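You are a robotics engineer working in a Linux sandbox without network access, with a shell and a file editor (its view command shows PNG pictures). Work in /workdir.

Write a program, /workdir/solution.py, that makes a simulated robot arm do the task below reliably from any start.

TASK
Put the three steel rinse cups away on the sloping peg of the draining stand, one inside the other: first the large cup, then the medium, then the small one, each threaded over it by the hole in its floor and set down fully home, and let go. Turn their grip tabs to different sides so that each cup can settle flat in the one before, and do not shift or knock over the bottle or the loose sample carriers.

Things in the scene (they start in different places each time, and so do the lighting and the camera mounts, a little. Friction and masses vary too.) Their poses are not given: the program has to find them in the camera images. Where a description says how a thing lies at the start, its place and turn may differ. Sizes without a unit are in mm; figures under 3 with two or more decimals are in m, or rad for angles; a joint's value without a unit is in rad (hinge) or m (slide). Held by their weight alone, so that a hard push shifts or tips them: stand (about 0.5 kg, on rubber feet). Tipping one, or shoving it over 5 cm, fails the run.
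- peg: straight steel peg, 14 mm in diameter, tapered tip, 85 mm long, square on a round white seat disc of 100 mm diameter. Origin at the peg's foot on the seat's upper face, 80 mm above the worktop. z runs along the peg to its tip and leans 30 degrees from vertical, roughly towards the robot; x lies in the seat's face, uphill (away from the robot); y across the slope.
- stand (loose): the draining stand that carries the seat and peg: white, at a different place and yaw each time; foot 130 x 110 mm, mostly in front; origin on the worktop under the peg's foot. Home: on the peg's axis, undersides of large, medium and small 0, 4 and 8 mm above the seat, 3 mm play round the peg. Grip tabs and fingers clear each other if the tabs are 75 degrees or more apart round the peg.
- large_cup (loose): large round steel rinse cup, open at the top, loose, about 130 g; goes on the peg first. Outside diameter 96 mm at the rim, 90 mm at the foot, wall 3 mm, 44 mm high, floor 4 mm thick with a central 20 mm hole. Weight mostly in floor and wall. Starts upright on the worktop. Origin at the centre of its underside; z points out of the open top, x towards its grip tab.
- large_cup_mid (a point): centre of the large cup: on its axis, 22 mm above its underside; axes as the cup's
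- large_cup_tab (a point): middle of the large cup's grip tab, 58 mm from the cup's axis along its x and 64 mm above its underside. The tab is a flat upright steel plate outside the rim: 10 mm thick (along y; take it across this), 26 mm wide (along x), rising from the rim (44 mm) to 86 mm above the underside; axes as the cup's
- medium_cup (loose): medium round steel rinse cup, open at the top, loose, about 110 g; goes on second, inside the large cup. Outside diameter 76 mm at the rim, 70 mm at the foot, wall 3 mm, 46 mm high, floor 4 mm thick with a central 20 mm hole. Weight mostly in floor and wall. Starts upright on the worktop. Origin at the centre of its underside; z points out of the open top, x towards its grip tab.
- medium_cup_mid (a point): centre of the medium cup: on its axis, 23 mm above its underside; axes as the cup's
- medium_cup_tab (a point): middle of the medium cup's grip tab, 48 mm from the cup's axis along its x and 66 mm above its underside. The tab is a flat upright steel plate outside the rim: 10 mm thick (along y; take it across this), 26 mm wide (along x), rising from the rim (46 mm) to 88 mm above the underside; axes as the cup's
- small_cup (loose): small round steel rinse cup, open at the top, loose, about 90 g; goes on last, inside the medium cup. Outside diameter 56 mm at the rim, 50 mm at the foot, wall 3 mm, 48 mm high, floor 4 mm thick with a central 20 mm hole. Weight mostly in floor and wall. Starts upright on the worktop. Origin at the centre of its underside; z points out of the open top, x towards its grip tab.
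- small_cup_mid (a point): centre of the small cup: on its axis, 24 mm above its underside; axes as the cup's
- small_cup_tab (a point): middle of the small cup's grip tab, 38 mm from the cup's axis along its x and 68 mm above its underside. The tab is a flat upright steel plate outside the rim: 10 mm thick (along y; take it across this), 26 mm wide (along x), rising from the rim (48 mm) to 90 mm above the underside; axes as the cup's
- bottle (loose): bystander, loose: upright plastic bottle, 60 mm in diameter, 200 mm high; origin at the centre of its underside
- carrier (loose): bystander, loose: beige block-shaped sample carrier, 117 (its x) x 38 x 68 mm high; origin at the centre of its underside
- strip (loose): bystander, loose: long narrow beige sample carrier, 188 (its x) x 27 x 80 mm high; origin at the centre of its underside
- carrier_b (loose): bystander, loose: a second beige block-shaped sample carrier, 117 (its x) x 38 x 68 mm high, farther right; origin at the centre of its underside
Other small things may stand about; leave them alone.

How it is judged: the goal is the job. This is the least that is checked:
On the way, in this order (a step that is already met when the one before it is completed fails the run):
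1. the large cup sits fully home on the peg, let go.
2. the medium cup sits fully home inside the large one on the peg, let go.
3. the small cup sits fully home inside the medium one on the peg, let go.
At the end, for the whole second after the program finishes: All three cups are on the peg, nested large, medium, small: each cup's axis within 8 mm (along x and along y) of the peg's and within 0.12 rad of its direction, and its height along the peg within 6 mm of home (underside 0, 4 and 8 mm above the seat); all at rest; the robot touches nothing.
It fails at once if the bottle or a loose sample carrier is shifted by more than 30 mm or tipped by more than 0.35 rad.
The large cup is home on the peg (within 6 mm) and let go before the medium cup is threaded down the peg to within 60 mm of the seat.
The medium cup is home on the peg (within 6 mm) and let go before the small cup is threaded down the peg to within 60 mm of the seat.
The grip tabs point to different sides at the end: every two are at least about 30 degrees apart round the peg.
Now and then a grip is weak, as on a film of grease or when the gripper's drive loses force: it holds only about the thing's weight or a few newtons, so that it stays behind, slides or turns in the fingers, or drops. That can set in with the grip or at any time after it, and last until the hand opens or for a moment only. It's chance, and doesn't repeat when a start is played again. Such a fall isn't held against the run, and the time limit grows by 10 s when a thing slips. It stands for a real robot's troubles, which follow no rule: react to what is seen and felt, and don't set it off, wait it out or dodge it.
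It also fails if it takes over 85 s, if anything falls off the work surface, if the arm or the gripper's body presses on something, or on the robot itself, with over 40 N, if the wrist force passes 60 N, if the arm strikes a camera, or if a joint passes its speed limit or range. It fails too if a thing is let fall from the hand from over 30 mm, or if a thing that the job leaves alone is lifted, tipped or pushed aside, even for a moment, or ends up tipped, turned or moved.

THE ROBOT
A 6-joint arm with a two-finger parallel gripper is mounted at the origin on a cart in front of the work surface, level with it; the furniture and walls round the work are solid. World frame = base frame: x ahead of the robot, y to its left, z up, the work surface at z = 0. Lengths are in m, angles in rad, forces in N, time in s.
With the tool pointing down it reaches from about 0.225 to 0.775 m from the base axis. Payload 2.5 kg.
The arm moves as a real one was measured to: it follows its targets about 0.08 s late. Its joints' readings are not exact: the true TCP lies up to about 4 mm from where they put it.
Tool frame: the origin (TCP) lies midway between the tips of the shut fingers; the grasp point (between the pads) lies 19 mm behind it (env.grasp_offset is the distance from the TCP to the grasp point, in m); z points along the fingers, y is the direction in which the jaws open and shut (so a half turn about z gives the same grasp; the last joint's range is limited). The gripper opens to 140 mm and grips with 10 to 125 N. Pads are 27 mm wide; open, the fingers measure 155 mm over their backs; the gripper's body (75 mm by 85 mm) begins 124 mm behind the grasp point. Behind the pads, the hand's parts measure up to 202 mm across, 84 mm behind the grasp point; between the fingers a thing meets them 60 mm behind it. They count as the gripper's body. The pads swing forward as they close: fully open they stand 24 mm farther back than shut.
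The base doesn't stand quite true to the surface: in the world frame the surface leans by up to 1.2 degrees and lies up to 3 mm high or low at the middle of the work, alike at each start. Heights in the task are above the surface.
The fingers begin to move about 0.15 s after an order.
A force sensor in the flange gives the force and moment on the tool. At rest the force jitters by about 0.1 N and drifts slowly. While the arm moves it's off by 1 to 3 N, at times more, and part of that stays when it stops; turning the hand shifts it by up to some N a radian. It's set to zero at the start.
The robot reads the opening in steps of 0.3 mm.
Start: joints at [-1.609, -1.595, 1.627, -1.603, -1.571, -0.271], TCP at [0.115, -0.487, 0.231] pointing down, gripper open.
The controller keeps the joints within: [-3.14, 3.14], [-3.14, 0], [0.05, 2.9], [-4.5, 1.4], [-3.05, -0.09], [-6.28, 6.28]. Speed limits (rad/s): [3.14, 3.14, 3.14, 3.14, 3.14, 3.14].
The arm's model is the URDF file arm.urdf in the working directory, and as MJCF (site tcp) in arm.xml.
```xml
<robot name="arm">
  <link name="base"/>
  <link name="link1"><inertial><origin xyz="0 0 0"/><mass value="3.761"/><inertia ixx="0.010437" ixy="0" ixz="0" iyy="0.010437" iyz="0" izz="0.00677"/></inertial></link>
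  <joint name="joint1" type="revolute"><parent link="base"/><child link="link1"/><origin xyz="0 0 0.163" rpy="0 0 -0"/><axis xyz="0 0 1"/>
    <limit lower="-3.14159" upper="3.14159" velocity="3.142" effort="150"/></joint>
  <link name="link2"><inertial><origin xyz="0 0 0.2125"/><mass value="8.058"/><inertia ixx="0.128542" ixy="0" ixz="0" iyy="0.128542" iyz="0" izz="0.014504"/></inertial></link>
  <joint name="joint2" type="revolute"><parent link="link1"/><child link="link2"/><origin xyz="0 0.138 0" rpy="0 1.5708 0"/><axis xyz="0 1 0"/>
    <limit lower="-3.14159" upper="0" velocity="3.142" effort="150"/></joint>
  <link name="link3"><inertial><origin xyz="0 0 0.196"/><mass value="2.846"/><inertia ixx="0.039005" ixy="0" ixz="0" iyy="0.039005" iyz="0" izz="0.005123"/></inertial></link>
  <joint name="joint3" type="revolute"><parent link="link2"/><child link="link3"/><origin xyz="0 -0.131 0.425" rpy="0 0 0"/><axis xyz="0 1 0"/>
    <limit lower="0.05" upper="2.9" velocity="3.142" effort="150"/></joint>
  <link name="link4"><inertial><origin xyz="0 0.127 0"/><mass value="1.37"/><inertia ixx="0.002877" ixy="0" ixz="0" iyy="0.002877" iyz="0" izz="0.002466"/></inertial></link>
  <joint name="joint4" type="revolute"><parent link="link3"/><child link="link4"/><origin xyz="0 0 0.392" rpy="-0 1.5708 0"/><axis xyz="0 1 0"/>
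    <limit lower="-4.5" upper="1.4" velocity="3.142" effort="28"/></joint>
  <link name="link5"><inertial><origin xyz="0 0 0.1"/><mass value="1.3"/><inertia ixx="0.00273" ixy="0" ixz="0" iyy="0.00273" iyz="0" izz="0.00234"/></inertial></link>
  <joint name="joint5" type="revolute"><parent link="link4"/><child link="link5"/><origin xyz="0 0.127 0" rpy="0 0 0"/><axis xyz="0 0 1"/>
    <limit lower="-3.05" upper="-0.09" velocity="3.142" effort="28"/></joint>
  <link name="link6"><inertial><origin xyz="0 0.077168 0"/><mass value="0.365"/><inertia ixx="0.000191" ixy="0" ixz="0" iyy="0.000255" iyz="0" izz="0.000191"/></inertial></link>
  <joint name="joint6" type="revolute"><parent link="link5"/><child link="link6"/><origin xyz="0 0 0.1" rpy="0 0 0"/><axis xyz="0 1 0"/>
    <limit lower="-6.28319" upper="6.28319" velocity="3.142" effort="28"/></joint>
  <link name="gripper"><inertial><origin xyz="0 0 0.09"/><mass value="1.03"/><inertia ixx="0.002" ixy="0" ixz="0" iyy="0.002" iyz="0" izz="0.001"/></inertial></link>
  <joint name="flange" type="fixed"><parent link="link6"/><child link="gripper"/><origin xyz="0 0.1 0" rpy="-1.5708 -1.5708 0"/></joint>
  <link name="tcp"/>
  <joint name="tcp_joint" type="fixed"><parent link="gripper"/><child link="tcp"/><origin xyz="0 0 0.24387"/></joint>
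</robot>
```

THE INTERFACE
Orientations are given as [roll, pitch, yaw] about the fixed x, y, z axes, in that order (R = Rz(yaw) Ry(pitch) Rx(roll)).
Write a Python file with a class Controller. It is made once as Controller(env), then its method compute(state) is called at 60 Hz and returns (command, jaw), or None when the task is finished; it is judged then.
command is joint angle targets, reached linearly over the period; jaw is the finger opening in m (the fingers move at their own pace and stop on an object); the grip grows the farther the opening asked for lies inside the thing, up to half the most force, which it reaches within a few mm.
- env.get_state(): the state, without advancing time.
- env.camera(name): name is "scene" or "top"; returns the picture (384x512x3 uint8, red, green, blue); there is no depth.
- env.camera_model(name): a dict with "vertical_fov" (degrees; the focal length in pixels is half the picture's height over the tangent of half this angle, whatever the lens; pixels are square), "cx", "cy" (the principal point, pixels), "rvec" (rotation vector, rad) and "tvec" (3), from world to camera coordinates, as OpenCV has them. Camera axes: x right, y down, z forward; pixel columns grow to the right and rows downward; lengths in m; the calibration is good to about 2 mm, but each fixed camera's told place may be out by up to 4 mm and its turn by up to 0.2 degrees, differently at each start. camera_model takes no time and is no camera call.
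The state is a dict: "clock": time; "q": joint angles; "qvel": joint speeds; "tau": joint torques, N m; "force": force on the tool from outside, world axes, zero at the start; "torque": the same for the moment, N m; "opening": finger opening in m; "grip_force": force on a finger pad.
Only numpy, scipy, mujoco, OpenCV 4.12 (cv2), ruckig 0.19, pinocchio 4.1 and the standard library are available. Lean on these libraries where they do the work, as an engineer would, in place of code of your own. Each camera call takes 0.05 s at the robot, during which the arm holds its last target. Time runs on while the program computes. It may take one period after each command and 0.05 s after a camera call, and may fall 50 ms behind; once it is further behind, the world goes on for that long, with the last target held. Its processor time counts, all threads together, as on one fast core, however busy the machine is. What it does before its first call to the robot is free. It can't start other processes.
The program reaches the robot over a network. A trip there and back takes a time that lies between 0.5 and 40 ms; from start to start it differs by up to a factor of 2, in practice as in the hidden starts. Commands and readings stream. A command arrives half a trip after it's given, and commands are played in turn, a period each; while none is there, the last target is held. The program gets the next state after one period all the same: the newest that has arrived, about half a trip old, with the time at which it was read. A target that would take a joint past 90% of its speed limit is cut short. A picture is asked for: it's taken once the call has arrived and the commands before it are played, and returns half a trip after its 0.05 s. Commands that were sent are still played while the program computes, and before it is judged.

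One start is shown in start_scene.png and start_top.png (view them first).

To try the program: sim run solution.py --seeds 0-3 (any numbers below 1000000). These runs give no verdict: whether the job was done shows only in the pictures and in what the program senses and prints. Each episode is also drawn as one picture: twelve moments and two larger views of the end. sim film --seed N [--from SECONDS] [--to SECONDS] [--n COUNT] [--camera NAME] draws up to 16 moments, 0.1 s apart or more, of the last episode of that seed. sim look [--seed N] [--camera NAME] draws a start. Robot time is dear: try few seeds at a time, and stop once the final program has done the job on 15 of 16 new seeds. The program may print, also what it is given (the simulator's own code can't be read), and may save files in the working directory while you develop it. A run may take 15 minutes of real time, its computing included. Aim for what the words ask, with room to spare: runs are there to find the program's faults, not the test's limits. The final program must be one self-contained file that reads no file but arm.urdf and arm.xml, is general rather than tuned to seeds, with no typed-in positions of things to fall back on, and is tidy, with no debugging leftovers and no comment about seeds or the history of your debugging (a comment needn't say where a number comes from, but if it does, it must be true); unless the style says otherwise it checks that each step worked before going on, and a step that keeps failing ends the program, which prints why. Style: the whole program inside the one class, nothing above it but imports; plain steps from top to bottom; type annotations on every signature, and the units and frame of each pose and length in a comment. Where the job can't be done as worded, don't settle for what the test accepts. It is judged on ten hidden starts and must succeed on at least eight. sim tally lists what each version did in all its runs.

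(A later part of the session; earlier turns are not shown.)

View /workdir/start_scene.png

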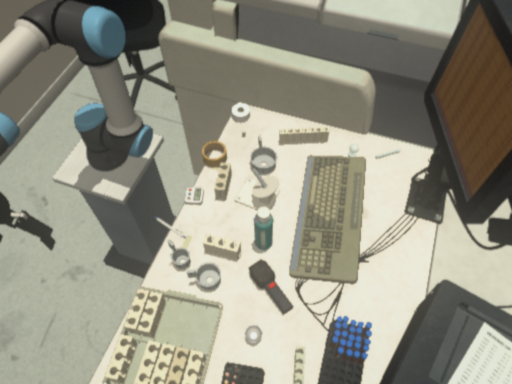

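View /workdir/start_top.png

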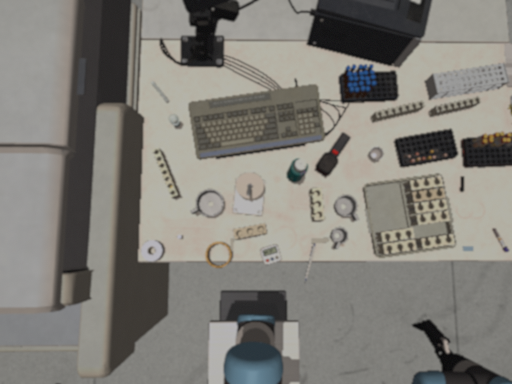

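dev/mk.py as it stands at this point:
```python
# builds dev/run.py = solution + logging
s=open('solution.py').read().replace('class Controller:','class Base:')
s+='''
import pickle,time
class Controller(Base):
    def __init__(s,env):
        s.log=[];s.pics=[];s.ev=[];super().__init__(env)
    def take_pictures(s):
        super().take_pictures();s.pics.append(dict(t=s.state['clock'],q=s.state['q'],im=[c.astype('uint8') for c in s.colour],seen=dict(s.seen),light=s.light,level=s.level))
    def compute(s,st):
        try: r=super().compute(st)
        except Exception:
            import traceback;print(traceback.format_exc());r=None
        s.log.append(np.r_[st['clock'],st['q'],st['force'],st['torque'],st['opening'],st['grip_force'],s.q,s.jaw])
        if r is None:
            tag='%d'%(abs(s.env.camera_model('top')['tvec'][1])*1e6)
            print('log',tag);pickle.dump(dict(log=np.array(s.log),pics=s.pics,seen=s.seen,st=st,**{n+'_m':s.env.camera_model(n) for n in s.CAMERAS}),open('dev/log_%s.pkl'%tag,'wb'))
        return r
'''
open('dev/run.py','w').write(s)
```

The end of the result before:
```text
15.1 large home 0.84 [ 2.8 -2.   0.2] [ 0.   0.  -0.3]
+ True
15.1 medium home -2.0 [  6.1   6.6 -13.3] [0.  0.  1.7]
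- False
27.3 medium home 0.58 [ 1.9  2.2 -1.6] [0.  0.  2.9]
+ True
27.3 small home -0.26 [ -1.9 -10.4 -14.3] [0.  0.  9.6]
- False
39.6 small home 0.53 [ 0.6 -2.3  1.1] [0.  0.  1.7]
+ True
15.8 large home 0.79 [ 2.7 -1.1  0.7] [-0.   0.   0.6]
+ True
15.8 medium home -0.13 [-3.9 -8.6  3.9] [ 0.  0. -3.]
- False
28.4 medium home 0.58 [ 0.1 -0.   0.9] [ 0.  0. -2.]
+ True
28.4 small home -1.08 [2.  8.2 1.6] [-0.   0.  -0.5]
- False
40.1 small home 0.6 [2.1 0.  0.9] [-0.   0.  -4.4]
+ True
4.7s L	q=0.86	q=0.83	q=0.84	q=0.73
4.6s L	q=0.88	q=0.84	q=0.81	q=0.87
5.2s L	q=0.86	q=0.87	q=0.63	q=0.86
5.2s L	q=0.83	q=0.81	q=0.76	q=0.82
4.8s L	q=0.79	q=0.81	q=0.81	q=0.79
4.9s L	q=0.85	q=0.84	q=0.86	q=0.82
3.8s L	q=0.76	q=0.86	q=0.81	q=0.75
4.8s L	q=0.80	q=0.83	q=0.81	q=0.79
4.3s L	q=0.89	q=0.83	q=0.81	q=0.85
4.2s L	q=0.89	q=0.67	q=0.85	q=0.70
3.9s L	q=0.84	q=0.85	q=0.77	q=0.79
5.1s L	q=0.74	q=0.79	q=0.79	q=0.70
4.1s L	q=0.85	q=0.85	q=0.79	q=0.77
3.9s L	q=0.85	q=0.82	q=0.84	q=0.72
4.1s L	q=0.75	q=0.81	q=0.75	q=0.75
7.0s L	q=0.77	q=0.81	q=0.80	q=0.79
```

```bash
cd /workdir; python dev/mk.py; sim run dev/run.py --seeds 2-13 | grep -v drawn
```

```text
seed 2: ran (44.99 s, 6.66 s of it while the program computed)
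  peaks (forces smoothed over 0.04 s; joint_speed as a share of its limit): {'wrist_N': 6.95, 'joint_speed': 0.76}
  printed:
    9.1 large aim 0.8 [-0.5 -3.7  0.4] [ 0.  -0.9  0. ] 62.6555016475686
    seat -1.3
    15.0 large home 0.8 [ 3.3 -1.6  0.1] [-0.   0.   1.7]
    23.2 medium aim 0.79 [ 6.4 -1.   1.3] [-0.   1.3 -0. ] 63.71089696884155
    seat 0.7
    29.8 medium home 0.61 [0.7 0.9 0.7] [-0.   0.   2.5]
    37.0 small aim 0.82 [-1.5  1.  -0.2] [0.  0.4 0. ] 64.39264297485352
    seat 0.1
    42.8 small home 0.4 [ 0.9 -0.1 -0.5] [-0.   0.  -1.7]
    All three cups are home.
    log 596479
seed 3: ran (43.33 s, 6.77 s of it while the program computed)
  peaks (forces smoothed over 0.04 s; joint_speed as a share of its limit): {'wrist_N': 6.19, 'joint_speed': 0.75}
  printed:
    9.2 large aim 0.81 [1.5 1.5 0.2] [ 0.  -0.7  0. ] 63.2852303981781
    seat 0.6
    14.9 large home 0.78 [ 3.2 -0.8  0.1] [ 0.   0.  -0.5]
    21.9 medium aim 0.72 [ 1.3 -1.8  0.8] [ 0.  -1.5  0. ] 63.91974449157715
    seat -0.8
    28.1 medium home 0.55 [ 1.1  1.5 -1.8] [-0.   0.   1.7]
    35.0 small aim 0.79 [ 1.7  3.4 -3.3] [-0.   0.6 -0. ] 62.55256175994873
    seat 0.8
    41.1 small home 0.37 [ 0.6 -2.  -1.9] [ 0.   0.  -2.2]
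    All three cups are home.
    log 594371
seed 4: ran (45.03 s, 5.75 s of it while the program computed)
  peaks (forces smoothed over 0.04 s; joint_speed as a share of its limit): {'wrist_N': 5.91, 'joint_speed': 0.75}
  printed:
    9.5 large aim 0.88 [-1.8 -1.7 -3.3] [-0.  -0.7  0. ] 64.03270125389099
    seat 2.2
    15.1 large home 0.82 [ 3.7 -1.2  0.8] [ 0.   0.  -0.5]
    23.8 medium aim 0.83 [ 3.9  2.  -4.9] [  0.  -10.4   0. ] 68.20474863052368
    seat 2.7
    30.5 medium home 0.59 [0.2 1.  1.3] [0.  0.  1.3]
    37.6 small aim 0.85 [-4.4 -1.2 -8.4] [ 0.  -0.1  0. ] 63.171257972717285
    seat 3.7
    43.0 small home 0.48 [-0.2 -0.2  2.1] [0.  0.  0.9]
    All three cups are home.
    log 618986
seed 5: ran (43.18 s, 6.2 s of it while the program computed)
  peaks (forces smoothed over 0.04 s; joint_speed as a share of its limit): {'wrist_N': 8.46, 'joint_speed': 0.75}
  printed:
    9.6 large aim 0.82 [-1.  -1.3 -1.7] [ 0.  -0.2  0. ] 63.5574209690094
    seat 1.0
    15.3 large home 0.79 [ 3.8 -2.  -1.3] [ 0.   0.  -0.7]
    22.0 medium aim 0.78 [ 0.5 -1.  -2.7] [ 0.  -1.1  0. ] 63.68293046951294
    seat 2.1
    28.4 medium home 0.47 [ 1.4 -0.1  0.3] [-0.   0.   2.7]
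    35.4 small aim 0.77 [ 1.4  1.9 -4.3] [ 0. -0.  0.] 63.634865283966064
    seat 3.8
    41.0 small home 0.4 [-1.  -0.8  0. ] [0.  0.  2.4]
    All three cups are home.
    log 603753
seed 6: ran (44.68 s, 6.08 s of it while the program computed)
  peaks (forces smoothed over 0.04 s; joint_speed as a share of its limit): {'wrist_N': 7.96, 'joint_speed': 0.75}
  printed:
    9.6 large aim 0.85 [ 1.3 -1.8  0.6] [-0.  -0.2 -0. ] 62.99701452255249
    seat 1.4
    15.2 large home 0.85 [ 3.8 -1.7 -0.5] [-0.   0.   0.3]
    23.7 medium aim 0.86 [ 3.5 -3.  -0.8] [-0.  -1.4 -0. ] 63.55113387107849
    seat 3.1
    29.9 medium home 0.64 [ 0.8 -0.5  0.5] [-0.   0.   0.8]
    36.9 small aim 0.83 [-0.6  2.7 -0.8] [-0.   0.2  0. ] 64.4707202911377
    seat 3.1
    42.6 small home 0.5 [-0.4  1.1  1.6] [0.  0.  1.1]
    All three cups are home.
    log 591879
seed 7: ran (43.57 s, 5.65 s of it while the program computed)
  peaks (forces smoothed over 0.04 s; joint_speed as a share of its limit): {'wrist_N': 6.19, 'joint_speed': 0.75}
  printed:
    8.9 large aim 0.84 [ 4.3 -3.5 -0.3] [-0.  -0.1 -0. ] 63.20116639137268
    seat 1.4
    14.5 large home 0.83 [ 5.1 -1.6 -0.6] [-0.   0.   0.1]
    22.1 medium aim 0.83 [ 3.6 -1.4 -2.4] [ 0.  -0.7 -0. ] 63.9282488822937
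    seat 3.1
    28.4 medium home 0.54 [ 2.6  1.7 -1.1] [0.  0.  3.9]
    35.9 small aim 0.85 [-3.8  1.  -2.6] [-0.  -0.9  0. ] 63.789271116256714
    seat 2.6
    41.6 small home 0.43 [-1.3 -0.2  0.6] [-0.  0.  3.]
    All three cups are home.
    log 590808
seed 8: ran (44.84 s, 6.92 s of it while the program computed)
  peaks (forces smoothed over 0.04 s; joint_speed as a share of its limit): {'wrist_N': 8.44, 'joint_speed': 0.76}
  printed:
    10.0 large aim 0.87 [ 0.4 -0.6 -0.3] [-0.  -0.7  0. ] 63.34403872489929
    seat 1.5
    15.6 large home 0.83 [ 4.4 -1.2 -2.3] [-0.  0.  3.]
    22.8 medium aim 0.83 [ 2.5 -3.  -2. ] [-0.  -3.3  0. ] 63.60989212989807
    seat 0.9
    28.9 medium home 0.51 [ 3.6  1.2 -1.3] [-0.  0.  3.]
    37.1 small aim 0.81 [-0.6  3.9 -3.4] [ 0.  -0.8 -0. ] 63.69513273239136
    seat 3.3
    43.0 small home 0.38 [ 1.1 -0.3  2.9] [ 0.   0.  -2.3]
    All three cups are home.
    log 606410
seed 9: ran (50.16 s, 8.1 s of it while the program computed)
  peaks (forces smoothed over 0.04 s; joint_speed as a share of its limit): {'wrist_N': 8.28, 'joint_speed': 0.75}
  printed:
    10.7 large aim 0.83 [ 1.3 -4.2  4.8] [-0.   0.1  0. ] 63.945947885513306
    seat -1.8
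    16.7 large home 0.82 [ 5.3 -0.7 -1.9] [-0.   0.   1.6]
    23.1 medium aim 0.72 [ 3.5 -3.  -0.7] [-0. -5.  0.] 64.12201881408691
    seat 33.1
    The medium cup did not go down the peg.
    28.3 medium aim 0.73 [ 5.3 -3.5  2.3] [-0.  -0.6 -0. ] 64.16888236999512
    seat -2.4
    34.5 medium home 0.56 [ 1.9  4.  -3.2] [-0.   0.   1.8]
    41.5 small aim 0.75 [3.  4.  3.9] [ 0.  -7.2 -0. ] 67.64884829521179
    seat -0.9
    47.9 small home 0.39 [ 1.  -5.  -3.6] [ 0.   0.  -4.8]
    All three cups are home.
    log 603614
seed 10: ran (66.9 s, 13.74 s of it while the program computed)
  peaks (forces smoothed over 0.04 s; joint_speed as a share of its limit): {'wrist_N': 31.21, 'joint_speed': 0.75}
  printed:
    8.4 large aim 0.81 [ 2.1 -5.2 -4.4] [ 0.  -2.4 -0. ] 62.85759714149208
    seat 3.4
    13.8 large home 0.78 [ 3.8 -1.6  1. ] [-0.   0.   1.2]
    21.5 medium aim 0.69 [ 8.3 -3.4 -2.6] [-0.  -0.9 -0. ] 64.2880368232727
    seat 2.3
    27.7 medium home 0.54 [1.3 1.1 1.4] [0.  0.  1.3]
    34.8 small aim 0.48 [ -7.4  14.3 -11.7] [-0.  -2.1 -0. ] 63.34261178970337
    seat 85.0
    The small cup did not go down the peg.
    37.7 small home -0.87 [-2.4 -2.1  0.3] [0.  0.  8.7]
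    The tab is not firmly gripped. 0.0 0.0
    45.9 small home -0.92 [-2.  -2.1  0.6] [0.  0.  9.5]
    The tab is not firmly gripped. 0.0 0.0
    54.4 small home -0.94 [-1.7 -1.5  0.8] [0.  0.  8.1]
    The tab is not firmly gripped. 0.0 0.0
    63.6 small home -0.97 [-2.  -1.3  0.5] [0.  0.  7.4]
    Stopped: the small cup is not home after 4 tries
    log 597617
seed 11: ran (43.2 s, 6.61 s of it while the program computed)
  peaks (forces smoothed over 0.04 s; joint_speed as a share of its limit): {'wrist_N': 9.07, 'joint_speed': 0.75}
  printed:
    9.6 large aim 0.82 [ 1.5  0.1 -4.8] [-0.  -1.5  0. ] 63.888301849365234
    seat 1.6
    15.3 large home 0.79 [ 3.7 -1.4  0.6] [-0.   0.  -0.8]
    22.6 medium aim 0.69 [-5.6  4.9 -5.8] [ 0.  -2.4 -0. ] 63.78598046026241
    seat 1.0
    29.2 medium home 0.63 [1.  2.5 0.2] [-0.   0.   0.9]
    35.9 small aim 0.72 [-4.9 -1.6 -9.7] [ 0. -2.  0.] 62.976168394088745
    seat 6.7
    41.1 small home 0.55 [-0.  -1.3  1.1] [ 0.   0.  -0.3]
    All three cups are home.
    log 616000
seed 12: ran (44.75 s, 6.09 s of it while the program computed)
  peaks (forces smoothed over 0.04 s; joint_speed as a share of its limit): {'wrist_N': 7.13, 'joint_speed': 0.75}
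  printed:
    9.8 large aim 0.86 [-3.4 -2.8 -5.4] [ 0. -1.  0.] 63.032920360565186
    seat 2.7
    15.4 large home 0.82 [ 2.6 -2.5  0.6] [0.  0.  1.3]
    24.0 medium aim 0.85 [ 4.5 -2.6 -4.9] [-0.  -3.4  0. ] 63.77763390541077
    seat 5.6
    30.1 medium home 0.59 [1.3 0.9 0.8] [-0.  0.  2.]
    37.3 small aim 0.82 [-1.2  2.3 -1.6] [-0.  -0.7  0. ] 64.22283053398132
    seat 4.0
    42.8 small home 0.43 [ 0.2 -0.8  1.4] [-0.   0.   0.7]
    All three cups are home.
    log 602061
seed 13: ran (45.48 s, 5.96 s of it while the program computed)
  peaks (forces smoothed over 0.04 s; joint_speed as a share of its limit): {'wrist_N': 5.95, 'joint_speed': 0.75}
  printed:
    9.8 large aim 0.79 [-4.7 -2.9 -2.7] [-0.  -0.5  0. ] 63.33776235580444
    seat 1.7
    15.3 large home 0.82 [ 2.6 -1.4  0.5] [ 0.   0.  -0.4]
    23.8 medium aim 0.78 [ 5.5 -2.6 -2. ] [-0.  -1.4  0. ] 63.15497159957886
    seat 2.4
    30.2 medium home 0.61 [0.5 0.3 0.3] [-0.   0.   3.2]
    37.6 small aim 0.77 [-0.1  3.8 -3.4] [ 0.   0.1 -0. ] 64.08679962158203
    seat 2.3
    43.3 small home 0.47 [-1.  -1.3 -0.1] [0.  0.  2.2]
    All three cups are home.
    log 586894
12 run
```

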